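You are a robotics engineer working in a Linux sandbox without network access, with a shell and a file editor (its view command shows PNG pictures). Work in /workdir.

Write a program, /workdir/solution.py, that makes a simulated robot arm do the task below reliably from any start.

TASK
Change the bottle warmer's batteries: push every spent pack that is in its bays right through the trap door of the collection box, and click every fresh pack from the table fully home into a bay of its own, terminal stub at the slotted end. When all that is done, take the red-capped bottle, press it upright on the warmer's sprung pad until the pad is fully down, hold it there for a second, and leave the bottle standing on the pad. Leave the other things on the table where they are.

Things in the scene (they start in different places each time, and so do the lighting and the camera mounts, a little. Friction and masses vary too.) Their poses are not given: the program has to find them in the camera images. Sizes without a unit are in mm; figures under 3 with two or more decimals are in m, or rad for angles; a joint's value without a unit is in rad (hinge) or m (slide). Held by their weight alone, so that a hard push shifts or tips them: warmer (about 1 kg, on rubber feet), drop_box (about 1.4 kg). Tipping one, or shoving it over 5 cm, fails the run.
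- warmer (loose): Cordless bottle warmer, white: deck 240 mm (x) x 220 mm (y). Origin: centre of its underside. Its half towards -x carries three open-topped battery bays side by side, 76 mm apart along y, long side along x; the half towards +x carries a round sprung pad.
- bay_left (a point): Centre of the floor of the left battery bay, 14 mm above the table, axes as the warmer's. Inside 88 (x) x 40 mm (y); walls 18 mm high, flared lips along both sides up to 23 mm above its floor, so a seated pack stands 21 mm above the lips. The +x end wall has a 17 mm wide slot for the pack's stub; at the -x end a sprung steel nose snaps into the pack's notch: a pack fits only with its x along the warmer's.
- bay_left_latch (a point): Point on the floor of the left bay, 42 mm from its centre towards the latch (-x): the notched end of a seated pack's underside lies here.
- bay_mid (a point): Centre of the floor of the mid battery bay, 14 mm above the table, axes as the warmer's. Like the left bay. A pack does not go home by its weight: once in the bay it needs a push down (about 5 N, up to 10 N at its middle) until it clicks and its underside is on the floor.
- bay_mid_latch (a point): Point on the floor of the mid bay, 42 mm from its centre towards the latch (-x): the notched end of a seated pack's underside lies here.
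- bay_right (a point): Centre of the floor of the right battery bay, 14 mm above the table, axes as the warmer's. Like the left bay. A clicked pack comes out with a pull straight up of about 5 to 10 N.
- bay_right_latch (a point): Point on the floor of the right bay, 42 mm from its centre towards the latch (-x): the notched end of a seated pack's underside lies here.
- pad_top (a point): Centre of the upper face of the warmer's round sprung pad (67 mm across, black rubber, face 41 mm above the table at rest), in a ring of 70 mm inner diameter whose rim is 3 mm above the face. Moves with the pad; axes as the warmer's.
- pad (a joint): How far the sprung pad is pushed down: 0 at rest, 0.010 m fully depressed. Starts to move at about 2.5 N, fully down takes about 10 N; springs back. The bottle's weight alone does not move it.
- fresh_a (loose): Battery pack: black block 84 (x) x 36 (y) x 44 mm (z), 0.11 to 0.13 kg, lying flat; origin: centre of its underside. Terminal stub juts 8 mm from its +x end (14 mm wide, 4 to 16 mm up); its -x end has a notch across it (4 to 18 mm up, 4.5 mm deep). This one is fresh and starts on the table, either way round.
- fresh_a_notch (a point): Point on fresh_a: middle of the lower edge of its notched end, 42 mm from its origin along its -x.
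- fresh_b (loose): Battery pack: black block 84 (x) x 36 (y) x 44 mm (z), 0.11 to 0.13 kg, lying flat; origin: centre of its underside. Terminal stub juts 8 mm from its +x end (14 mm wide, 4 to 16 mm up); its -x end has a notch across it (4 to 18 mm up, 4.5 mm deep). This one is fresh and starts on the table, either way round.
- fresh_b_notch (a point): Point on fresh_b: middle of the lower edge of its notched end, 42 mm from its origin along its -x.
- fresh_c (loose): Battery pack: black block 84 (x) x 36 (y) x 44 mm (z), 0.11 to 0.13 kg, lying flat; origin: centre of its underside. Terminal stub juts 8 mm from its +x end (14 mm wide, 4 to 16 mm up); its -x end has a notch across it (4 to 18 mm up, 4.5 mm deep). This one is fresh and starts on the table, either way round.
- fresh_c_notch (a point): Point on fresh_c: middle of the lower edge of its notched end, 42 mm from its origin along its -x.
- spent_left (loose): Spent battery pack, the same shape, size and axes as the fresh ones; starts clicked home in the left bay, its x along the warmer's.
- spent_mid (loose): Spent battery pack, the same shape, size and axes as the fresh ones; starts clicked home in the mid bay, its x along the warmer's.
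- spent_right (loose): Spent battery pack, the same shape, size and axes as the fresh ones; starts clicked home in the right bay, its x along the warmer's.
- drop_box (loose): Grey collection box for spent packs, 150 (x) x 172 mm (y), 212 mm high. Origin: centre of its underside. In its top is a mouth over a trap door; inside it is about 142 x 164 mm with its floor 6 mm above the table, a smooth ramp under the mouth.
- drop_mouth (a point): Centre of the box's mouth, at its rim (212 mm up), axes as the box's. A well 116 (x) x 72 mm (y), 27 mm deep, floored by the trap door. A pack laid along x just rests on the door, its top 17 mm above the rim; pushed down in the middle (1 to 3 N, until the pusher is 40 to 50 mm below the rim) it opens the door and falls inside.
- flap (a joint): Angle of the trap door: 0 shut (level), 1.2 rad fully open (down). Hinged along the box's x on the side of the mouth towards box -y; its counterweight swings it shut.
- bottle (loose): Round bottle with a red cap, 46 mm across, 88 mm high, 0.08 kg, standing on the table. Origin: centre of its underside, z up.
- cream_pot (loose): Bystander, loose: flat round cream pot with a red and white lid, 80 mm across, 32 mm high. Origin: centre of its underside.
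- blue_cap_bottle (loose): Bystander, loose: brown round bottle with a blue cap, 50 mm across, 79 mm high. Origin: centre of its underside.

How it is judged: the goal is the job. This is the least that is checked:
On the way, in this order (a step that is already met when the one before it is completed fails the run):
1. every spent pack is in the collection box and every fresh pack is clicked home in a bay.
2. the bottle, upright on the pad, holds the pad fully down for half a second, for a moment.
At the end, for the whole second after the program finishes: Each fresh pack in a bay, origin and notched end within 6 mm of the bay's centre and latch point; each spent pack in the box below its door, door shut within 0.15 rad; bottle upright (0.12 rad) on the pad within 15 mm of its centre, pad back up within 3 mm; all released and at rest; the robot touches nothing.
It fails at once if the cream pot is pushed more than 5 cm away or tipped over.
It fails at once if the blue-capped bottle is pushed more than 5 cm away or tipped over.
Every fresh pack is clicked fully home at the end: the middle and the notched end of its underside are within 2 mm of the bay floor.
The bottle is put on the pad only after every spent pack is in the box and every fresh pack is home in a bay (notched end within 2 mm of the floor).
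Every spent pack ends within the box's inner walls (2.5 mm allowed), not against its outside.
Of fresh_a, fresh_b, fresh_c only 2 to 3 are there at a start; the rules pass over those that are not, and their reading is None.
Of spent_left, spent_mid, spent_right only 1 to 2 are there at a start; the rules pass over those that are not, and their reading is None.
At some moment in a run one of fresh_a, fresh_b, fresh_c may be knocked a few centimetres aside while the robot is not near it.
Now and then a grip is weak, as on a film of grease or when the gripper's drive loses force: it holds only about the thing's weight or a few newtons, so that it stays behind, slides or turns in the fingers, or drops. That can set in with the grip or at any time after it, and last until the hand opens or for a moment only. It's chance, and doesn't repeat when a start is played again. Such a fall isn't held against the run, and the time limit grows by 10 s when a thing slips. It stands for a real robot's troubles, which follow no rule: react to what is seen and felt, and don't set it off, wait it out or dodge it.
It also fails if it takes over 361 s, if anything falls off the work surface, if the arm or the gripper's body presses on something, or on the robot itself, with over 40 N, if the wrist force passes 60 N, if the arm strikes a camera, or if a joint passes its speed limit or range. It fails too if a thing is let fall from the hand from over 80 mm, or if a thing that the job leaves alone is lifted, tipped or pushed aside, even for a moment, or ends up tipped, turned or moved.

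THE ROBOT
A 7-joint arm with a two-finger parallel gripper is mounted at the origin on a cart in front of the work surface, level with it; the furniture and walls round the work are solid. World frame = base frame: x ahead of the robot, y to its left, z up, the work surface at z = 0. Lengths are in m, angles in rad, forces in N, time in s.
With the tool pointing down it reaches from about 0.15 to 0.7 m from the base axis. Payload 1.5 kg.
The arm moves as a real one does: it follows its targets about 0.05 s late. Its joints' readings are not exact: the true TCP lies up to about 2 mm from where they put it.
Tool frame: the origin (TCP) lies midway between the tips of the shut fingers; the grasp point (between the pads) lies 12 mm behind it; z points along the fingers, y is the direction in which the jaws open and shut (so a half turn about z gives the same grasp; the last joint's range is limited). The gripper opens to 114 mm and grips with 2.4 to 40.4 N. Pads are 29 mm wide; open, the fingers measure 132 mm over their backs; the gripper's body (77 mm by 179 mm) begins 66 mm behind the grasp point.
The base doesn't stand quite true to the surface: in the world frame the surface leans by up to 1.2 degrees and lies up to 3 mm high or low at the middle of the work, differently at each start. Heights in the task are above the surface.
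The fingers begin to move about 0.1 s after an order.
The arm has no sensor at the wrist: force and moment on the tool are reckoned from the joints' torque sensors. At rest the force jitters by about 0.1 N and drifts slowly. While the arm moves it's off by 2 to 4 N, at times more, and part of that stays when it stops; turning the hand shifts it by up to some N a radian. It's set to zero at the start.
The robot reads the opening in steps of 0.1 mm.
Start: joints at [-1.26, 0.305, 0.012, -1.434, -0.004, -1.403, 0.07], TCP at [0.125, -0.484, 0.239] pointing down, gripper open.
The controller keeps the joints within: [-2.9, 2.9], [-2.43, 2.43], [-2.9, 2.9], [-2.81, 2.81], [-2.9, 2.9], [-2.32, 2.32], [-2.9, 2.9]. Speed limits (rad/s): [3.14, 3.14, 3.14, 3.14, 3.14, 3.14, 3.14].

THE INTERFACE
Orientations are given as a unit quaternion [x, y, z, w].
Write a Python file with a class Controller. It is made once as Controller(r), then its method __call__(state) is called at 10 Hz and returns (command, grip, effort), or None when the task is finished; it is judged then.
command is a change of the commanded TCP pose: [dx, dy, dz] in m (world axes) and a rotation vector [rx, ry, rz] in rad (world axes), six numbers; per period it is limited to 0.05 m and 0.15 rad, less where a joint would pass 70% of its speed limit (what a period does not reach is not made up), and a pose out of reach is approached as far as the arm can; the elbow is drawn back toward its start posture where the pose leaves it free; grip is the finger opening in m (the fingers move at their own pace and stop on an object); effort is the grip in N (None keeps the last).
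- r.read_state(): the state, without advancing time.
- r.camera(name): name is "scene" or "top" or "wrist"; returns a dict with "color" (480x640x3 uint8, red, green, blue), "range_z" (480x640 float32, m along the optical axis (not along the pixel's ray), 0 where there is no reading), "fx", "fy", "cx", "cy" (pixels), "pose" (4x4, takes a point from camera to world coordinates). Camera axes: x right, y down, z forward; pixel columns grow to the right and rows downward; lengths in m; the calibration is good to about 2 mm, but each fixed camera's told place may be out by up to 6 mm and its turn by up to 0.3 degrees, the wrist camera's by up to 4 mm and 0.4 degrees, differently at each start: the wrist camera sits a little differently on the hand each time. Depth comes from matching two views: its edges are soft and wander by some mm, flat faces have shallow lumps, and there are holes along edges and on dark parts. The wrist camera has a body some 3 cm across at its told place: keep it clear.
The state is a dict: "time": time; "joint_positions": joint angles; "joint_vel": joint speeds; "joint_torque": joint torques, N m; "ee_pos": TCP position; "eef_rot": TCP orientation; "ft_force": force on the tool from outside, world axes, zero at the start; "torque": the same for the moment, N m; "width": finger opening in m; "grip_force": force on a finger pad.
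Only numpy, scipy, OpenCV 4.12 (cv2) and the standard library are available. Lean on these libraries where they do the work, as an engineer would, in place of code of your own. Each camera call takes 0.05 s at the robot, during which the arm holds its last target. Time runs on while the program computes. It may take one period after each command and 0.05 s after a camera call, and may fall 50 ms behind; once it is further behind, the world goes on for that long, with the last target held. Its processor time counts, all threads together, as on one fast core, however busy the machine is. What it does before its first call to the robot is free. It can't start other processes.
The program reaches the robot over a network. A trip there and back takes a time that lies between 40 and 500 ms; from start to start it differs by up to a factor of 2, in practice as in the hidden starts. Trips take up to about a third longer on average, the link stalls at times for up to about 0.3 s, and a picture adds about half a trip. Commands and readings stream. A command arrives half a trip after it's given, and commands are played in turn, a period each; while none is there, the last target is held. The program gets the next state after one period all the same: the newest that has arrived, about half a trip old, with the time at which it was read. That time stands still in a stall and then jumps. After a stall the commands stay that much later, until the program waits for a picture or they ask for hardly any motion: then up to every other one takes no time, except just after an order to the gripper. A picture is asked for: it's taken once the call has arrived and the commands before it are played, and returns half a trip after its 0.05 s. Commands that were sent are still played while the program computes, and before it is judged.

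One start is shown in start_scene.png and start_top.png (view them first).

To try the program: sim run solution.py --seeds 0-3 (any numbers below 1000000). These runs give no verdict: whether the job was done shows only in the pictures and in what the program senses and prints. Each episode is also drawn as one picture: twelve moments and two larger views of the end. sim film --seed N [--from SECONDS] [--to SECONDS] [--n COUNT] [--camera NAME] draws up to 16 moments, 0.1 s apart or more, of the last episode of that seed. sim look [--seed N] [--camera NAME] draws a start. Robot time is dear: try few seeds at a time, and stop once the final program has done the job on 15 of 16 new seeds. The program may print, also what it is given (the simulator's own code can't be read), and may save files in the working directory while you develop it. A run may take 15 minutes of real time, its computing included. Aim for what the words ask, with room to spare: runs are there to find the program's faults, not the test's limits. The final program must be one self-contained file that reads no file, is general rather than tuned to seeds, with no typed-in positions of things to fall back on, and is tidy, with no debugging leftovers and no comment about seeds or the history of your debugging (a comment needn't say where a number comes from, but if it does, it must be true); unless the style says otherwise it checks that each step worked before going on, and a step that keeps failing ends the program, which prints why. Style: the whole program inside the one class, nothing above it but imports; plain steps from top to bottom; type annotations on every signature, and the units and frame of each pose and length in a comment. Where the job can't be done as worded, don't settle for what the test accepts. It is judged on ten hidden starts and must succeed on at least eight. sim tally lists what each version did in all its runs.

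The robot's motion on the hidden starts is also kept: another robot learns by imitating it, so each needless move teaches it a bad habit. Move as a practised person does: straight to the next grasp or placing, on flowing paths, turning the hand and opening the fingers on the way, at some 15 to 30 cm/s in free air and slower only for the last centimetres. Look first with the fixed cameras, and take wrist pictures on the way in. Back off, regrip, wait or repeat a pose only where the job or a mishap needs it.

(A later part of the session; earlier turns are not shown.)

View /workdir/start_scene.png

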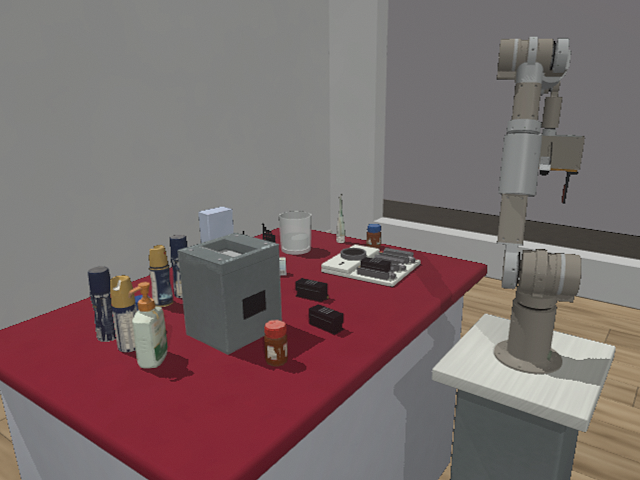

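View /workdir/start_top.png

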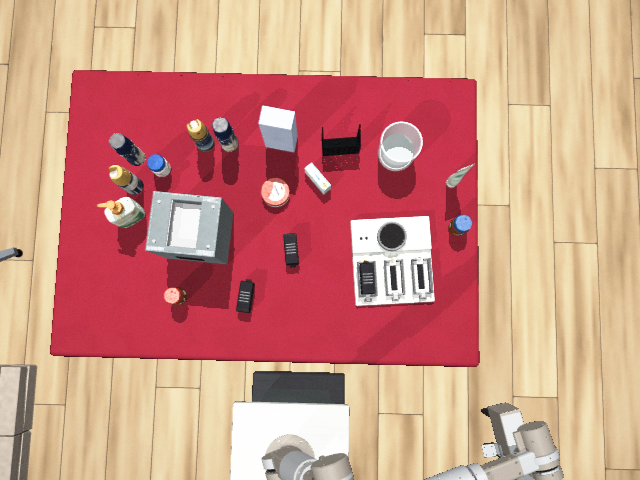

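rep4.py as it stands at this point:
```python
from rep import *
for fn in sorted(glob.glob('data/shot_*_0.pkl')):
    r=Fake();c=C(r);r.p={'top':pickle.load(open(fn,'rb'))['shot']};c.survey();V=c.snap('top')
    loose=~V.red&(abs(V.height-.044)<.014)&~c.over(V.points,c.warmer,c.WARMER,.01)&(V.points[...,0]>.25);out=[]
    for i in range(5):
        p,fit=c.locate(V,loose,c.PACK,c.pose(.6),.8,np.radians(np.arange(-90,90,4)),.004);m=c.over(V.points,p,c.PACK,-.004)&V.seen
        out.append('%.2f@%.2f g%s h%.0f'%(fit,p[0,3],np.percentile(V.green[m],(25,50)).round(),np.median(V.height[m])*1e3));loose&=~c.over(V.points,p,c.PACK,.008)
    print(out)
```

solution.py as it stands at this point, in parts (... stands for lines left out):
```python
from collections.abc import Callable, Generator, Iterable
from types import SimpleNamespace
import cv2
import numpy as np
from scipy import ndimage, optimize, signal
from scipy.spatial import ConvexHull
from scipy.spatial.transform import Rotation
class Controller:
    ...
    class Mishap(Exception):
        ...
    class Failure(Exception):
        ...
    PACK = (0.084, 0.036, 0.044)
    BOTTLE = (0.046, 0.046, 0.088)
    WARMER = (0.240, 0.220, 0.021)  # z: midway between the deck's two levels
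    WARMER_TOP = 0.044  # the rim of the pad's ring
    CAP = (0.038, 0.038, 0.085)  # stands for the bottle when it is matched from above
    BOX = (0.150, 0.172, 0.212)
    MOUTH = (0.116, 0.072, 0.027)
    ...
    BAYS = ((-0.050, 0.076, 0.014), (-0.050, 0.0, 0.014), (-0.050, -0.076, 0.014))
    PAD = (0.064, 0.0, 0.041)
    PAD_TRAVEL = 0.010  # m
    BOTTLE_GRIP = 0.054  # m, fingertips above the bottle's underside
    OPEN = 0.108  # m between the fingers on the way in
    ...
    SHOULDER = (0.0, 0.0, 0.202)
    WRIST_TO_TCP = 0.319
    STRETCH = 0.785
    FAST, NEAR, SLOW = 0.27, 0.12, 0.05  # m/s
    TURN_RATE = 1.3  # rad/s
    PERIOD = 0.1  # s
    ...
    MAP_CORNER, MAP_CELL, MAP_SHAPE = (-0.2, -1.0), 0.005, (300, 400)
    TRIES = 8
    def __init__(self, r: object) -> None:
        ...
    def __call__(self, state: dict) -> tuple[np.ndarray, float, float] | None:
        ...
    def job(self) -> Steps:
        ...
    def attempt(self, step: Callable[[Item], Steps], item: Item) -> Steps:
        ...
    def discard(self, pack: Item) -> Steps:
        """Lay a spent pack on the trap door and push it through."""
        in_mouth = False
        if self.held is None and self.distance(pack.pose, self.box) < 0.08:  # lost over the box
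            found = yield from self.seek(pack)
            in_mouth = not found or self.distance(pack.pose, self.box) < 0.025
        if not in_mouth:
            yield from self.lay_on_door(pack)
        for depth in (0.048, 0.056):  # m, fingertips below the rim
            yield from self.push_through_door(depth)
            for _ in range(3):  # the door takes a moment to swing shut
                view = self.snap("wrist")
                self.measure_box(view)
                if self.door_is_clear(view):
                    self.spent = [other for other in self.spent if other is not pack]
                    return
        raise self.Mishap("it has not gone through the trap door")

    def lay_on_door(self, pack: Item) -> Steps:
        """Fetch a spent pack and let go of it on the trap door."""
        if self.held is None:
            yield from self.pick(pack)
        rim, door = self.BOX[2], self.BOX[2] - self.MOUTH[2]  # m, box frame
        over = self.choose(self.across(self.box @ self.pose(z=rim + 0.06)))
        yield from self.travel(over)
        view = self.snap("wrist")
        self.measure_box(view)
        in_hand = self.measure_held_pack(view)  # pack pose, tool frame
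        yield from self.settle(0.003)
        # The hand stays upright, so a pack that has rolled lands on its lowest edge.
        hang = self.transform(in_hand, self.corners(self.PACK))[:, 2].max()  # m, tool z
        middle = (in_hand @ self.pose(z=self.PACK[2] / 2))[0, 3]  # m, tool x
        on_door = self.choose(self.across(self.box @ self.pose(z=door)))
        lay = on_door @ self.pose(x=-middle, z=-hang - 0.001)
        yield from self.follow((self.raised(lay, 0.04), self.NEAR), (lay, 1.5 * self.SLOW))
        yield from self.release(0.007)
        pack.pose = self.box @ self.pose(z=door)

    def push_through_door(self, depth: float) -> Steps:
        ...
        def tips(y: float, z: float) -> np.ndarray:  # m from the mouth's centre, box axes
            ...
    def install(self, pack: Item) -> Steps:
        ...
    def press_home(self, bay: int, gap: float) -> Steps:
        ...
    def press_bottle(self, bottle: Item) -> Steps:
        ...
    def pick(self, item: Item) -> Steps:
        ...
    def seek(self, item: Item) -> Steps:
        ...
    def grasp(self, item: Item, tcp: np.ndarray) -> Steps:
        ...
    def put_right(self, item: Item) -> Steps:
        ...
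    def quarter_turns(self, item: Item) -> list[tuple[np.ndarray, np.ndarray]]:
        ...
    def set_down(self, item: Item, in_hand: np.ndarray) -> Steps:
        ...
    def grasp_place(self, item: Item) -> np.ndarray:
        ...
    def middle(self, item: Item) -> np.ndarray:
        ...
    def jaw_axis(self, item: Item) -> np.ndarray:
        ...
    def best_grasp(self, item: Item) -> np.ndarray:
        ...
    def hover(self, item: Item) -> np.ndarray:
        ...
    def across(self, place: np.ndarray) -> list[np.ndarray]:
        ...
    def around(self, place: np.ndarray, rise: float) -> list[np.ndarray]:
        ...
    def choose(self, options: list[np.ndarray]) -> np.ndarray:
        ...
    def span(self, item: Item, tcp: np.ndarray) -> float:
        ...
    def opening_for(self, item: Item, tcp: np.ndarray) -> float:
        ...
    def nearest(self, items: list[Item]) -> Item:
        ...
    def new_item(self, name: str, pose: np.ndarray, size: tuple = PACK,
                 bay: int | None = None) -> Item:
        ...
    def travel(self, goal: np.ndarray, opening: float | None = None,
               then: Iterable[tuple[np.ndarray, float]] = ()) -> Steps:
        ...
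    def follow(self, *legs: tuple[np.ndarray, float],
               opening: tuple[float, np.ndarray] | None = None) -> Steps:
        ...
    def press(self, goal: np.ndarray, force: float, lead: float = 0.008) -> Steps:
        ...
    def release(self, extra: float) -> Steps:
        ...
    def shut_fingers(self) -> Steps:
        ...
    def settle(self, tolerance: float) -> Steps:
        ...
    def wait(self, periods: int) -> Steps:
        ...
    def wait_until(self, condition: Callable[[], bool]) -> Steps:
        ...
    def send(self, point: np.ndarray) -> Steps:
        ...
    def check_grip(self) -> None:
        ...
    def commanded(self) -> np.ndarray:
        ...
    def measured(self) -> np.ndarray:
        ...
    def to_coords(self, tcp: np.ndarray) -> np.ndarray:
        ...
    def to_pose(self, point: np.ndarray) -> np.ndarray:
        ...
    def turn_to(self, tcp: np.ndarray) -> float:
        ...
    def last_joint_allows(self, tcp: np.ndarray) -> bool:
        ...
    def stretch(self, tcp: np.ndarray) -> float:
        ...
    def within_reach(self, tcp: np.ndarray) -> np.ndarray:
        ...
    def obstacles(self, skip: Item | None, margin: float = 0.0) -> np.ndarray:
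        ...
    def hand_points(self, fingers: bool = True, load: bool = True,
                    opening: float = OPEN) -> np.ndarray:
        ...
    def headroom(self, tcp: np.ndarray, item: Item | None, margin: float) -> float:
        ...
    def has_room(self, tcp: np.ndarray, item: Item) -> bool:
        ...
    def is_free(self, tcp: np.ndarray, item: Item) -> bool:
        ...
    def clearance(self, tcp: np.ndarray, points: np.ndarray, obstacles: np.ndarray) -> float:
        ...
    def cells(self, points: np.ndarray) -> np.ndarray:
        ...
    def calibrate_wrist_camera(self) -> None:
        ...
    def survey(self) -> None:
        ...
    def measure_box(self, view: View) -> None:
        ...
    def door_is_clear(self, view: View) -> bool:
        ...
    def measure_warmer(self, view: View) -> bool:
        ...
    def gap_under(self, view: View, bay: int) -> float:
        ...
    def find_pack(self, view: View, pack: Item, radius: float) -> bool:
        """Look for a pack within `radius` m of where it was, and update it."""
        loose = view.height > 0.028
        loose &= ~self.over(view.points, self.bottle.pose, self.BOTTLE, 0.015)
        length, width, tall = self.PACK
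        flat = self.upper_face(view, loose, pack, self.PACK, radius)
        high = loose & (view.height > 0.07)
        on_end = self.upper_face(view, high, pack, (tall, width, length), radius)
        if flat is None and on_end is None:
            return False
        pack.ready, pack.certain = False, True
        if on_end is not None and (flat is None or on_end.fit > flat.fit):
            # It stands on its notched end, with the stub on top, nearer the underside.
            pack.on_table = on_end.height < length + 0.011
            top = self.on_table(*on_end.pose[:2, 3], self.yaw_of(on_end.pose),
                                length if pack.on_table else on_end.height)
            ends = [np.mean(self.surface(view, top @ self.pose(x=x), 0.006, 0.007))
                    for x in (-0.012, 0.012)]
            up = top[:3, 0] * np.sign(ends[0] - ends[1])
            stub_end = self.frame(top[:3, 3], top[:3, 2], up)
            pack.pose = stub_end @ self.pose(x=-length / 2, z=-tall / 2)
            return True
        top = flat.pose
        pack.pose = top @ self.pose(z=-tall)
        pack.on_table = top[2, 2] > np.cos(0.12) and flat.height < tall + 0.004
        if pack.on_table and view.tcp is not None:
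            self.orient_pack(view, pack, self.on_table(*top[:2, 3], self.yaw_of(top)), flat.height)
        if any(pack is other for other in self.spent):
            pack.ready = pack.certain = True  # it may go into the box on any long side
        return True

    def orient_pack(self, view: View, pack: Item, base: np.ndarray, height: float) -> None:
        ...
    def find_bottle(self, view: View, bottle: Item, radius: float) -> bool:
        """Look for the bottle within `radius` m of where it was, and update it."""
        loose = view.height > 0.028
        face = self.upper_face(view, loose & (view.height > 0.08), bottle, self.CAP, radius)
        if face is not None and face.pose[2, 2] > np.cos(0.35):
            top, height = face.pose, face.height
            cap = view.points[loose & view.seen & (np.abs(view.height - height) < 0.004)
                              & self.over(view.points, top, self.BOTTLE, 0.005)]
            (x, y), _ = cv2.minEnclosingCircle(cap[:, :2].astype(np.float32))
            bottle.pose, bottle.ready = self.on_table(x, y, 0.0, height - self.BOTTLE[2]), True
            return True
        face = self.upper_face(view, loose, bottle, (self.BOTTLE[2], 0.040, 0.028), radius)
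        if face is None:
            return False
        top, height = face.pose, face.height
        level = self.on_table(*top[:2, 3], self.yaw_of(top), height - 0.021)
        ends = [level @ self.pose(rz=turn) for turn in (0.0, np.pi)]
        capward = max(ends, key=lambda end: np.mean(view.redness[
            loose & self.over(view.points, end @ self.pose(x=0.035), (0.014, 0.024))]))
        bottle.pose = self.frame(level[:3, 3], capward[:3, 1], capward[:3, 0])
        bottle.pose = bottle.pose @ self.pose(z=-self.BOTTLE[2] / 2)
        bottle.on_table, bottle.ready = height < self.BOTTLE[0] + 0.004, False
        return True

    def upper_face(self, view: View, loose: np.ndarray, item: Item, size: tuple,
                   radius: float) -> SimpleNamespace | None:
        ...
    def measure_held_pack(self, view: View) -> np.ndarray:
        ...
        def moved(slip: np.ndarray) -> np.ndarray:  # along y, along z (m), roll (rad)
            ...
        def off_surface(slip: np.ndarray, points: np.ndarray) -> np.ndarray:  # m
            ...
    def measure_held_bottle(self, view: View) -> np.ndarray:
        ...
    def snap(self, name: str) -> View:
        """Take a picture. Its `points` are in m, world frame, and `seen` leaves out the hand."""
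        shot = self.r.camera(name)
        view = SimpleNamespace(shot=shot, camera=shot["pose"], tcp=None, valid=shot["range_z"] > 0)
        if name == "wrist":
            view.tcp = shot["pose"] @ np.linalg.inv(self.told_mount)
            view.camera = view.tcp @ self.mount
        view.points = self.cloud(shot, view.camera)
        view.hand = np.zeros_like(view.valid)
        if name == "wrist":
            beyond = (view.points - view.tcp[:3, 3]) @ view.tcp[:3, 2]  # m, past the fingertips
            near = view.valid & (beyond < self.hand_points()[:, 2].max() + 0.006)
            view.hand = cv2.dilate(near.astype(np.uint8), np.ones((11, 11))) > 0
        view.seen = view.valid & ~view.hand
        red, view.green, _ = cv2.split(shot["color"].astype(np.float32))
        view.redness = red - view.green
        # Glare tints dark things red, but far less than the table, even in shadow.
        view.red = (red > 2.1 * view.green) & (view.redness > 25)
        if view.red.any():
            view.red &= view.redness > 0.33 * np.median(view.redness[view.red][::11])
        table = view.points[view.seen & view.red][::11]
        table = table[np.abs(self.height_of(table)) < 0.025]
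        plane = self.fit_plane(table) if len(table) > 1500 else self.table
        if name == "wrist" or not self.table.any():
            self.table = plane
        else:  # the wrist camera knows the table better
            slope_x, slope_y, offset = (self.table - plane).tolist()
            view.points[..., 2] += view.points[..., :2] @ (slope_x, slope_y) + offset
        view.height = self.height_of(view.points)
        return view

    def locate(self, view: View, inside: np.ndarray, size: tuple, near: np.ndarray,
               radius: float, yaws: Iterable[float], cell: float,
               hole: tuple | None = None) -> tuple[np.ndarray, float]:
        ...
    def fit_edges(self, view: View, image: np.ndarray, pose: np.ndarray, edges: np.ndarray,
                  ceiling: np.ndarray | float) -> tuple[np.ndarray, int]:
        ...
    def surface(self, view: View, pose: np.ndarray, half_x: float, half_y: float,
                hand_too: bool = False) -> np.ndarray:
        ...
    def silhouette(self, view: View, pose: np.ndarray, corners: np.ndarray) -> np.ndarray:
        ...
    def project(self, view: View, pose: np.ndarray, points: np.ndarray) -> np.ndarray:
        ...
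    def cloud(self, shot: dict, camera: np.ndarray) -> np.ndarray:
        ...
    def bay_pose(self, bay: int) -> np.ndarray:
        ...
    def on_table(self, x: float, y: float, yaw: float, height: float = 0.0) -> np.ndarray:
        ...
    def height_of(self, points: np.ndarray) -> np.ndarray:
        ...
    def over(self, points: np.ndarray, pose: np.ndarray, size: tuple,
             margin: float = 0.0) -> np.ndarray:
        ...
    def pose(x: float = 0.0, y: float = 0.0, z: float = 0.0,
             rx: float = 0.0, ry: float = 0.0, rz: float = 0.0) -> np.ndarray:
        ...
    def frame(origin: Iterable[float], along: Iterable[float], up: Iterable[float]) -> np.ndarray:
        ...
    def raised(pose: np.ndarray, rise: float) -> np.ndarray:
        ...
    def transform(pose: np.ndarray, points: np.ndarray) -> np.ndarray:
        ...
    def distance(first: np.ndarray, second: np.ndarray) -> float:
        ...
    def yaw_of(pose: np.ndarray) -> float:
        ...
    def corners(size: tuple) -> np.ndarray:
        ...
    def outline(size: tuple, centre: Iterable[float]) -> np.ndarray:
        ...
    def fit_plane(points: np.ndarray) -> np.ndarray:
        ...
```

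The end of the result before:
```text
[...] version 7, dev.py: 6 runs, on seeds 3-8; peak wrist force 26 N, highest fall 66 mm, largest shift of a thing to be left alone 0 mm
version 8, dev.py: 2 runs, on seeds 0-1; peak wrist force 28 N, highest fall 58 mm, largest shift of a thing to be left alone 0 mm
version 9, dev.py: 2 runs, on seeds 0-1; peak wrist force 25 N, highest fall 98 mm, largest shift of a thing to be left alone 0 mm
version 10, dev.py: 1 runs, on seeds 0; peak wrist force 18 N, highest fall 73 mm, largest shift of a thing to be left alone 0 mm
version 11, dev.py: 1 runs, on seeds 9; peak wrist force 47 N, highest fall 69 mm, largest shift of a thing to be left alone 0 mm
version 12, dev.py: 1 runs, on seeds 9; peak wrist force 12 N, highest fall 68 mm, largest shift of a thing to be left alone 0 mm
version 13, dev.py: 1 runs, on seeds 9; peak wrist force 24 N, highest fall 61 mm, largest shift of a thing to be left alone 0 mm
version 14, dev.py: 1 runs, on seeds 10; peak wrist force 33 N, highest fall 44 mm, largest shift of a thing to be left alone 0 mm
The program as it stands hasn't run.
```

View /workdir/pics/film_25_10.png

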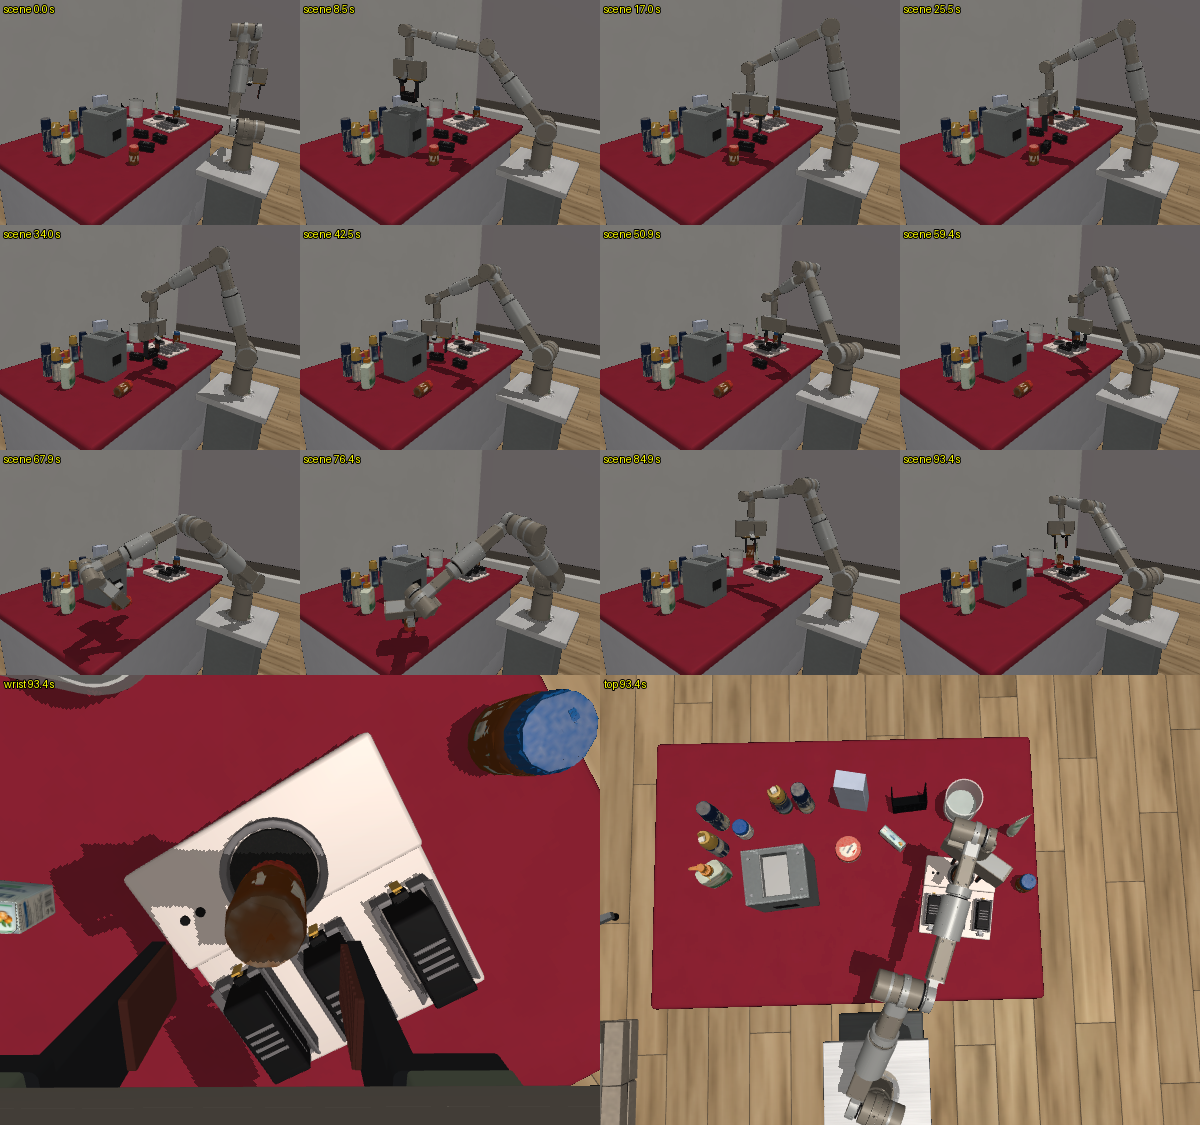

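```bash
cd /workdir && ls -t data/run_*.txt | head -3; f=$(ls -t data/run_*.txt | head -1); grep -v -e settle -e edges $f | tail -22 | cut -c1-170; cat show.py rep3.py; k=$(basename $f .txt | cut -c5-); python3 - <<EOF
import pickle,glob
for i in range(30):
    try: x=pickle.load(open('data/shot_${k}_%d.pkl'%i,'rb')); print(i,x['name'],round(x['t'],1),end='; ')
    except Exception as e: pass
EOF
```

```text
data/run_0.4127.txt
data/run_0.3973.txt
data/run_0.4016.txt
35.4 inhand [ 4.   0.  19.8] [-179.8    0.   -90. ] exp [ 3.  -0.  19.6] [-179.7    0.   -90. ]
36.9 INJECT short
37.7 press short 0.9 Fz [0, 0, 0, 0, -1, 4, 15, 0] Fxy [2.4 2.7] lat [-1.6 -2.5]
38.6 gap 0.34
40.8 pack True 0.1 [615.8  15.4   1.2] [  -0.7   -0.6 -162.8] True True True [0.95, 0.0]
41.6 grasp fresh pack [616.1  15.2  23.2] [179.4   0.7 -72.8]
46.5 inhand [ 0.  0. 21.] [-179.9    0.    90. ] exp [ 0.1 -0.  21.1] [-180.    0.   90.]
49.1 press short 1.7 Fz [-2, -2, 0, 0, -1, 0, 1, 2, -1, -1, -2] Fxy [5.1 2.8] lat [-0.   0.2]
50.0 gap 0.33
52.4 pack True 0.1 [445.6   9.9   3.6] [ 0.4  1.2 -6.1] True True True [0.95, 0.0]
52.7 grasp fresh pack [446.1   9.7  25.6] [-178.8   -0.4   83.9]
56.8 inhand [-0.5  0.  20.8] [-180.    0.   90.] exp [ 0.   0.  20.6] [-180.    0.   90.]
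59.2 press short 3.4 Fz [0, 0, 0, -1, -1, -1, 1, 0, 0, -1, -4] Fxy [4.6 2.8] lat [-0.  0.]
60.1 gap 0.29
63.9 bottle True 0.1 [416.2 312.2  29.4] [  89.5   -1.1 -176. ] True False 0.93
64.2 grasp bottle [413.  358.2  31.8] [-179.2   44.8   95.1]
76.3 press short 10.0 Fz [1, 0, -1, -1, 0, 0, 0, 2, 4, 9, 9, 8, 8, 8, 8, 8, 8, 8, 8, 8, 8, 8, 8, 8, 8, 8, 8, 9, 9, 9, 9, 8, 8, 9, 9, 8, 9, 9, 9, 9, 9, 9, 9, 9, 8, 8, 8, 8
79.6 bottle True 0.1 [397.3 459.8   5.6] [0.4 0.8 0. ] True True 0.84
79.8 grasp bottle [398.1 459.4  59.6] [179.8   0.9 -40. ]
86.0 inhand [ 7.1  0.  52.2] [-177.    0.   90.] exp [ 0.2 -0.  52.8] [180.   0. -90.]
88.0 press short 7.9 Fz [0, 1, 0, 4, 4, 5, 7, 12] Fxy [1.5 2.3] lat [0.8 2.2]
91.8 bottle True 0.05 [ 635.3 -264.8   38.6] [ 0.6  0.8 -0. ] True True 0.63
from rep import *
ims=[]
for a in sys.argv[1:]:
    key,ts=a.split(':');c,r,shots,d=load(key)
    for t in ts.split(','):
        s=at(shots,float(t));im=s['shot']['color'][...,::-1].copy();cv2.putText(im,'%s %.1f'%(key,s['t']),(5,25),0,.8,(0,255,0),2);ims.append(im)
cv2.imwrite('pics/a.png',tile(ims))
from rep import *
for fn in sorted(glob.glob('data/shot_*_0.pkl')):
    r=Fake();c=C(r);r.p={'top':pickle.load(open(fn,'rb'))['shot']};res=[];o=c.locate
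    def w(*a):
        x=o(*a);res.append('%.2f@%.2f'%(x[1],x[0][0,3]));return x
    c.locate=w;c.survey();print(fn,len(c.fresh),res)
0 top 0.0; 1 wrist 3.0; 2 wrist 8.8; 3 wrist 14.3; 4 wrist 16.3; 5 wrist 24.9; 6 wrist 30.1; 7 wrist 35.4; 8 wrist 38.6; 9 wrist 40.8; 10 wrist 46.5; 11 wrist 50.0; 12 wrist 52.4; 13 wrist 56.8; 14 wrist 60.1; 15 wrist 63.9; 16 wrist 79.6; 17 wrist 86.0; 18 wrist 91.8;
```

```bash
cd /workdir && cat rep.py; python3 show.py 0.4127:63.9,79.6,86.0,91.8; grep -l "bottle True.*True False" data/run_*.txt; grep "bottle True.*True False" data/run_*.txt | cut -c1-150
```

View /workdir/pics/a.png

```text
from off import *
import os,sys
def load(key):
    d=pickle.load(open('data/run_%s.pkl'%key,'rb'));shots=[]
    for i in range(min(d['n'],30)): shots.append(pickle.load(open('data/shot_%s_%d.pkl'%(key,i),'rb')))
    r=Fake();c=C(r);c.told_mount,c.mount=d['told'],d['mount'];c.state=d['log'][0];r.p={'top':shots[0]['shot']};c.survey()
    return c,r,shots,d
def view(c,r,s):
    r.p[s['name']]=s['shot'];c.held=None
    if s['held']:
        c.held=c.new_item('x',np.eye(4));c.held.in_hand=c.pose(z=.022)@c.pose(rx=np.pi)@c.pose(rz=np.pi/2)
    if s['warmer'] is not None:c.warmer=s['warmer'];c.box=s['box']
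    return c.snap(s['name'])
def at(shots,t): return min((s for s in shots if s['name']=='wrist'),key=lambda s:abs(s['t']+.3-t))
def tile(ims,n=3):
    while len(ims)%n: ims.append(0*ims[0])
    return np.vstack([np.hstack(ims[i:i+n]) for i in range(0,len(ims),n)])
def warm(c,V):
    im=V.shot['color'][...,::-1].copy()
    for b in c.BAYS:
        for u in c.project(V,c.warmer,c.outline((.07,.018),b)[:,:3]): cv2.circle(im,tuple(u.round().astype(int)),1,(0,255,0),-1)
    a=np.linspace(0,6.28,40)
    for u in c.project(V,c.warmer,np.c_[.066+.035*np.cos(a),.035*np.sin(a),.044+0*a]): cv2.circle(im,tuple(u.round().astype(int)),1,(0,255,0),-1)
    return im
if __name__=='__main__':
    ims=[]
    for key,ts in (('0.3812',(2.7,21.5,65.0)),('0.4222',(21.8,43.6,58)),('0.3780',(25.9,))):
        c,r,shots,d=load(key)
        for t in ts:
            V=view(c,r,at(shots,t))
            try:c.measure_warmer(V)
            except c.Mishap: print('fail',key,t)
            ims.append(warm(c,V))
    for key,t in(('0.3812',40.1),('0.3780',19.0)):
        c,r,shots,d=load(key);V=view(c,r,at(shots,t));im=V.shot['color'][...,::-1].copy();im[V.hand]//=2;im[V.dark&V.seen,1]=160;ims.append(im)
    cv2.imwrite('pics/a.png',tile(ims))
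data/run_0.4127.txt
data/run_0.4279.txt
data/run_0.4127.txt:63.9 bottle True 0.1 [416.2 312.2  29.4] [  89.5   -1.1 -176. ] True False 0.93
data/run_0.4279.txt:76.8 bottle True 0.45 [453.9 260.2  24. ] [ 90.1  -1.1 180. ] True False 0.89
data/run_0.4279.txt:78.5 bottle True 0.1 [455.3 260.   24.1] [  90.    -1.1 -176. ] True False 0.89
data/run_0.4279.txt:88.0 bottle True 0.1 [439.1 182.7  24.3] [  89.5   -1.  -152. ] True False 0.91
```

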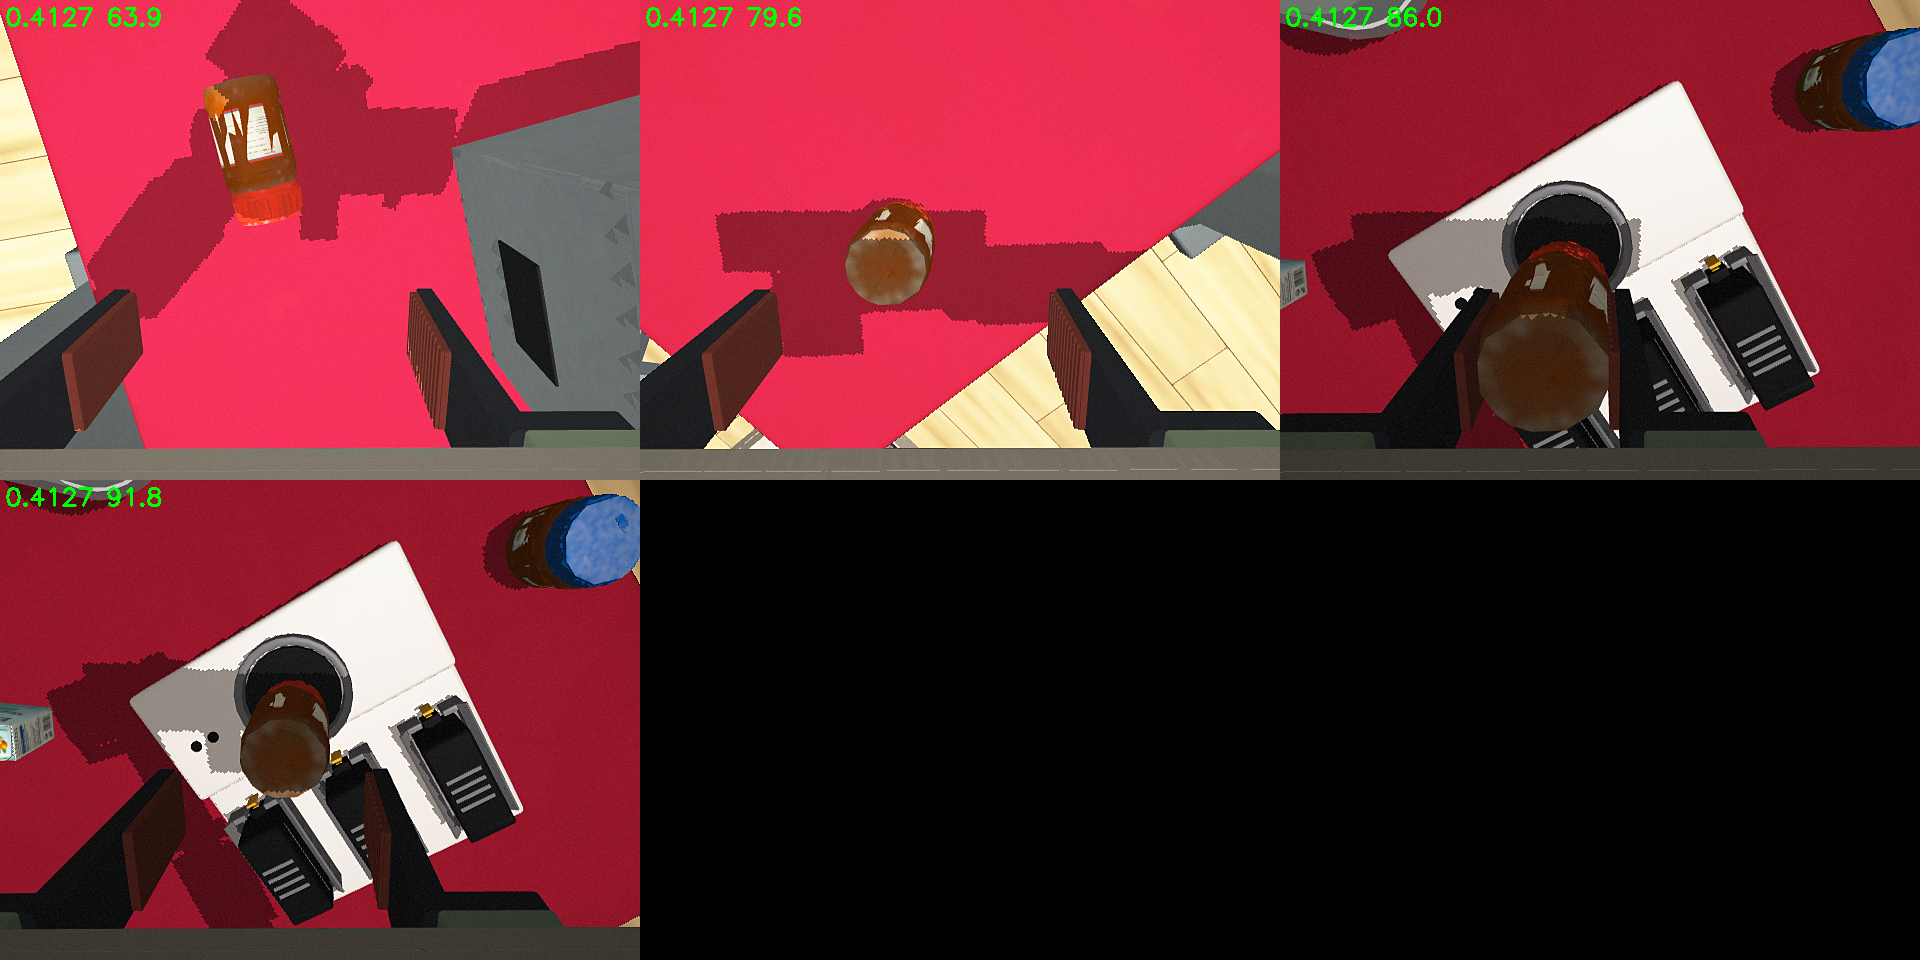

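```bash
cd /workdir && cat > rep4.py <<'EOF'
from rep import *
import re
for fn in sorted(glob.glob('data/run_*.txt')):
    key=fn[9:-4]
    L=[l for l in open(fn) if ' bottle True' in l]
    if not L: continue
    try: c,r,shots,d=load(key)
    except Exception as e: print(key,'skip',e); continue
    for l in L:
        t=float(l.split()[0]); n=[float(x) for x in re.findall(r'-?\d+\.\d*',l.split('[',1)[1])]
        for s in shots:
            if abs(s['t']-t)<.06 and not s['held']:
                V=view(c,r,s); c.fresh=[];c.spent=[]
                P=c.pose(*np.array(n[:3])/1e3); P[:3,:3]=Rotation.from_euler('xyz',n[3:6],degrees=True).as_matrix()
                R=V.shot['color'][...,0].astype(float)
                q=R/(V.green+5)
                if P[2,2]>.7:
                    m=V.seen&c.over(V.points,P,(.03,.03))&(V.height>c.height_of(P[:3,3])+.08)
                    print(key,t,s['name'],'up',m.sum(),np.percentile(q[m],[10,50,90]).round(2) if m.any() else '',np.median(V.shot['color'][m],axis=0))
                else:
                    for z in (.079,.009):
                        e=(P@c.pose(z=z))[:3,3]; m=V.seen&(V.height>.028)&(np.linalg.norm(V.points[...,:2]-e[:2],axis=-1)<.009)
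                        print(key,t,s['name'],'lying',z,m.sum(),np.percentile(q[m],[10,50,90]).round(2) if m.any() else '',np.median(V.shot['color'][m],axis=0))
    V=c.snap('top') if False else None
EOF
python3 rep4.py 2>&1 | grep -v -i warn
```

```text
Traceback (most recent call last):
  File "/workdir/rep4.py", line 14, in <module>
    P=c.pose(*np.array(n[:3])/1e3); P[:3,:3]=Rotation.from_euler('xyz',n[3:6],degrees=True).as_matrix()
                                             ^^^^^^^^
NameError: name 'Rotation' is not defined
```

```bash
cd /workdir && sed -i '2a from scipy.spatial.transform import Rotation' rep4.py; python3 rep4.py 2>&1 | grep -v -i warn
```

```text
0.3695 67.2 wrist up 2779 [1.58 1.78 2.16] [178.  95.  84.]
0.3695 79.4 wrist up 3323 [1.6  1.83 2.27] [102.  51.  45.]
0.3780 47.9 wrist up 3051 [1.36 1.6  2.02] [241. 146. 126.]
0.3780 60.6 wrist up 3262 [1.68 1.93 2.42] [150.  73.  62.]
0.3869 51.1 wrist up 2937 [1.29 1.76 2.21] [171.  92.  82.]
0.3869 62.7 wrist up 3252 [1.63 1.86 2.31] [94. 46. 41.]
0.3878 51.0 wrist up 2812 [1.23 1.42 1.93] [254. 174. 147.]
0.3878 62.7 wrist up 3286 [1.76 2.01 2.51] [145.  69.  58.]
0.3973 63.1 wrist up 2953 [1.42 1.58 1.87] [247. 151. 136.]
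0.3973 74.7 wrist up 2931 [1.53 1.67 1.92] [156.  89.  81.]
0.3973 83.9 wrist up 3277 [1.52 1.65 1.89] [157.  91.  83.]
0.4089 63.0 wrist up 3085 [1.13 1.26 1.53] [254. 197. 179.]
0.4089 74.8 wrist up 3324 [1.6  1.82 2.29] [184.  96.  86.]
0.4127 63.9 wrist lying 0.079 759 [1.56 1.81 2.12] [139.  72.  29.]
0.4127 63.9 wrist lying 0.009 613 [3.24 3.78 4.2 ] [220.  53.  33.]
0.4127 79.6 wrist up 2874 [1.37 1.63 1.8 ] [124.  70.  33.]
0.4127 91.8 wrist up 3205 [1.33 1.59 1.83] [65. 36. 16.]
0.4222 54.8 wrist up 2902 [1.   1.38 1.66] [253. 179. 162.]
0.4222 66.7 wrist up 3237 [1.59 1.8  2.16] [161.  84.  76.]
0.4279 69.2 wrist up 2815 [1.07 1.15 1.36] [255. 216. 189.]
0.4279 76.8 wrist lying 0.079 222 [2.71 3.   3.42] [255.  80.  48.]
0.4279 76.8 wrist lying 0.009 289 [1.78 2.08 2.21] [142.  72.  29.]
0.4279 78.5 wrist lying 0.079 525 [3.56 4.04 4.48] [204.  45.  29.]
0.4279 78.5 wrist lying 0.009 712 [1.66 2.04 2.16] [226. 106.  24.]
0.4279 88.0 wrist lying 0.079 458 [3.65 4.06 4.54] [207.  46.  29.]
0.4279 88.0 wrist lying 0.009 677 [1.78 2.05 2.13] [230. 107.  21.]
0.4279 98.6 wrist up 2956 [0.98 1.28 1.53] [254. 194. 170.]
0.4279 109.4 wrist up 3253 [1.6  1.84 2.22] [153.  78.  66.]
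```

```bash
cd /workdir && cat > e1.py <<'EOF'
exec(open('ed.py').read())
rep(between('''        loose = view.height > 0.028
        face = self.upper_face(view, loose & (view.height > 0.08), bottle''','''        face = self.upper_face(view, loose, bottle, (self'''),
'''        loose = view.seen & (view.height > 0.028)
        face = self.upper_face(view, loose & (view.height > 0.08), bottle, self.CAP, radius)
        if face is not None and face.pose[2, 2] > np.cos(0.35):
            top, height = face.pose, face.height
            end = loose & (np.abs(view.height - height) < 0.004)
            end &= self.over(view.points, top, self.BOTTLE, 0.005)
            (x, y), _ = cv2.minEnclosingCircle(view.points[end][:, :2].astype(np.float32))
            # The top of the cap is pink, the bottle's underside brown.
            bottle.ready = np.median(view.blue[end] - 0.65 * view.green[end]) > 0.0
            bottle.on_table = height < self.BOTTLE[2] + 0.006
            centre = self.on_table(x, y, np.arctan2(y, x), height - self.BOTTLE[2] / 2)
            centre = centre @ self.pose(rx=0.0 if bottle.ready else np.pi)
            bottle.pose = centre @ self.pose(z=-self.BOTTLE[2] / 2)
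            return True
''')
rep('''        capward = max(ends, key=lambda end: np.mean(view.redness[
''','''        tint = view.redness / (view.green + 5.0)
        capward = max(ends, key=lambda end: np.median(tint[
''')
rep('red, view.green, _ = cv2.split','red, view.green, view.blue = cv2.split')
rep('''        view = self.snap("wrist")
        if not self.find_bottle(view, bottle, 0.05) or self.distance(bottle.pose, pad) > 0.013:
            raise self.Mishap("it is not standing on the pad")''','''        upright = self.find_bottle(self.snap("wrist"), bottle, 0.05) and bottle.ready
        if not upright or self.distance(bottle.pose, pad) > 0.013:
            raise self.Mishap("it is not standing upright on the pad")''')
save()
EOF
python3 e1.py; cat > rep5.py <<'EOF'
from rep import *
import re
for fn in sorted(glob.glob('data/run_*.txt')):
    key=fn[9:-4]
    L=[l for l in open(fn) if ' bottle True' in l]
    if not L: continue
    c,r,shots,d=load(key)
    for l in L:
        t=float(l.split()[0]); n=[float(x) for x in re.findall(r'-?\d+\.\d*',l.split('[',1)[1])]
        for s in shots:
            if abs(s['t']-t)<.06 and not s['held']:
                V=view(c,r,s); c.fresh=[];c.spent=[]
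                c.bottle.pose=c.pose(*np.array(n[:3])/1e3)
                ok=c.find_bottle(V,c.bottle,.1); b=c.bottle
                print(key,t,ok,b.ready,b.on_table,(b.pose[:3,3]*1e3).round(1),n[:3],b.pose[:3,2].round(2))
EOF
python3 rep5.py; cat inj3.txt inj2.txt
```

```text
0.3695 67.2 True True True [409.5 323.9  -3.3] [408.7, 323.6, -3.3] [-0.02 -0.01  1.  ]
0.3695 79.4 True True False [ 593.  -258.1   38.5] [592.1, -258.5, 38.5] [-0.02 -0.01  1.  ]
0.3780 47.9 True True True [430.8 296.9   5.3] [430.9, 296.3, 5.3] [ 0.   -0.01  1.  ]
0.3780 60.6 True True False [ 631.3 -219.3   38. ] [631.5, -220.0, 38.0] [ 0.   -0.02  1.  ]
0.3869 51.1 True True True [397.6 328.4   6.3] [397.3, 327.9, 6.3] [-0.01 -0.01  1.  ]
0.3869 62.7 True True False [ 611.6 -203.    41. ] [611.3, -203.6, 41.0] [-0.01 -0.01  1.  ]
0.3878 51.0 True True True [417.7 323.3   0. ] [418.0, 323.4, 0.0] [0.01 0.   1.  ]
0.3878 62.7 True True False [ 609.  -188.8   41. ] [609.3, -188.8, 41.0] [0.01 0.   1.  ]
0.3973 63.1 True True True [404.  338.9  -1.3] [404.7, 339.1, -1.3] [0.01 0.   1.  ]
0.3973 74.7 True True False [ 627.2 -239.9   41.2] [627.9, -239.8, 41.2] [0.02 0.   1.  ]
0.3973 83.9 True True False [ 627.  -240.7   41.2] [627.7, -240.7, 41.2] [0.02 0.   1.  ]
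0.4089 63.0 True True True [437.2 296.6   5.9] [438.0, 296.6, 5.8] [ 0.02 -0.    1.  ]
0.4089 74.8 True True False [ 616.6 -251.7   42.8] [617.4, -251.8, 42.8] [ 0.02 -0.    1.  ]
0.4127 63.9 True False True [410.1 400.   30.1] [416.2, 312.2, 29.4] [ 0.07 -1.   -0.01]
0.4127 79.6 True False True [398.  459.5  93.6] [397.3, 459.8, 5.6] [-0.01  0.01 -1.  ]
0.4127 91.8 True False False [ 635.9 -265.3  126.6] [635.3, -264.8, 38.6] [-0.01  0.01 -1.  ]
0.4222 54.8 True True True [425.6 308.5   2.9] [426.3, 308.8, 2.9] [0.02 0.01 1.  ]
0.4222 66.7 True True False [ 638.1 -243.9   43.9] [638.8, -243.7, 43.9] [0.02 0.   1.  ]
0.4279 69.2 True True True [419.9 306.8   1.8] [420.7, 306.9, 1.8] [0.02 0.   1.  ]
0.4279 76.8 True False True [454.9 259.7  23.9] [453.9, 260.2, 24.0] [-0.07  1.   -0.  ]
0.4279 78.5 True False True [455.3 260.   24.1] [455.3, 260.0, 24.1] [-0.07  1.   -0.  ]
0.4279 88.0 True False True [439.1 182.7  24.3] [439.1, 182.7, 24.3] [-0.47  0.88  0.01]
0.4279 98.6 True True True [420.4 219.3   2. ] [421.3, 219.5, 2.0] [0.02 0.   1.  ]
0.4279 109.4 True True False [ 618.4 -189.8   40.7] [619.3, -189.7, 40.6] [0.02 0.   1.  ]
Logged=Controller
class Controller(Logged):
    def pick(s,item):
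        if item.name=='fresh pack' and not hasattr(s,'stood'):
            s.stood=1; yield from s.seek(item)
            m=s.middle(item); x,y=item.pose[:3,0],item.pose[:3,1]
            tcp=s.choose(s.across(s.frame(m,y,x+(0,0,1))))
            if not s.is_free(tcp,item):
                yield from s.grasp(item,s.best_grasp(item)); yield from s.set_down(item,item.in_hand@s.pose(z=.022)@s.pose(rz=np.pi/2)); yield from s.seek(item)
                m=s.middle(item); x,y=item.pose[:3,0],item.pose[:3,1]; tcp=s.choose(s.across(s.frame(m,y,x+(0,0,1))))
            s.note('INJECT stand on end',s.is_free(tcp,item))
            yield from s.grasp(item,tcp); yield from s.set_down(item,np.linalg.inv(tcp)@s.frame(m,y,x)); item.pose=s.on_table(*item.pose[:2,3],0)
        yield from super().pick(item)
    def press(s,goal,force,**k):
        if force==22 and not hasattr(s,'short'): s.short=1; goal=s.raised(goal,.0112); s.note('INJECT short'); s.weak=True
        yield from super().press(goal,force,**k)
    def inject(s,out):
        if s.held is None: s.weak=False
        return out
Logged=Controller
class Controller(Logged):
    def inject(s,out):
        if not hasattr(s,'done'): s.done=set(); s.left=0; s.weak=False
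        if s.held is None: s.weak=False
        else:
            n=s.held.name; W=s.distance(s.commanded(),s.warmer)<.11; z=s.target[2]
            if n=='spent pack' and 'a' not in s.done and s.distance(s.commanded(),s.box)<.02 and z<.26: s.done.add('a'); s.left=2; s.note('INJECT drop over box')
            if n=='fresh pack' and 'b' not in s.done and W and z<.08: s.done.add('b'); s.weak=True; s.note('INJECT weak')
            elif n=='fresh pack' and 'b' in s.done and not s.weak and 'c' not in s.done and W and z<.115: s.done.add('c'); s.left=2; s.note('INJECT drop over bay')
            if n=='bottle' and 'd' not in s.done and W and z<.12: s.done.add('d'); s.weak=True; s.note('INJECT weak')
        if s.left: s.left-=1; return out[0],s.held_width+.006,out[2]
        return out[0],out[1],2.4 if s.weak else out[2]
```

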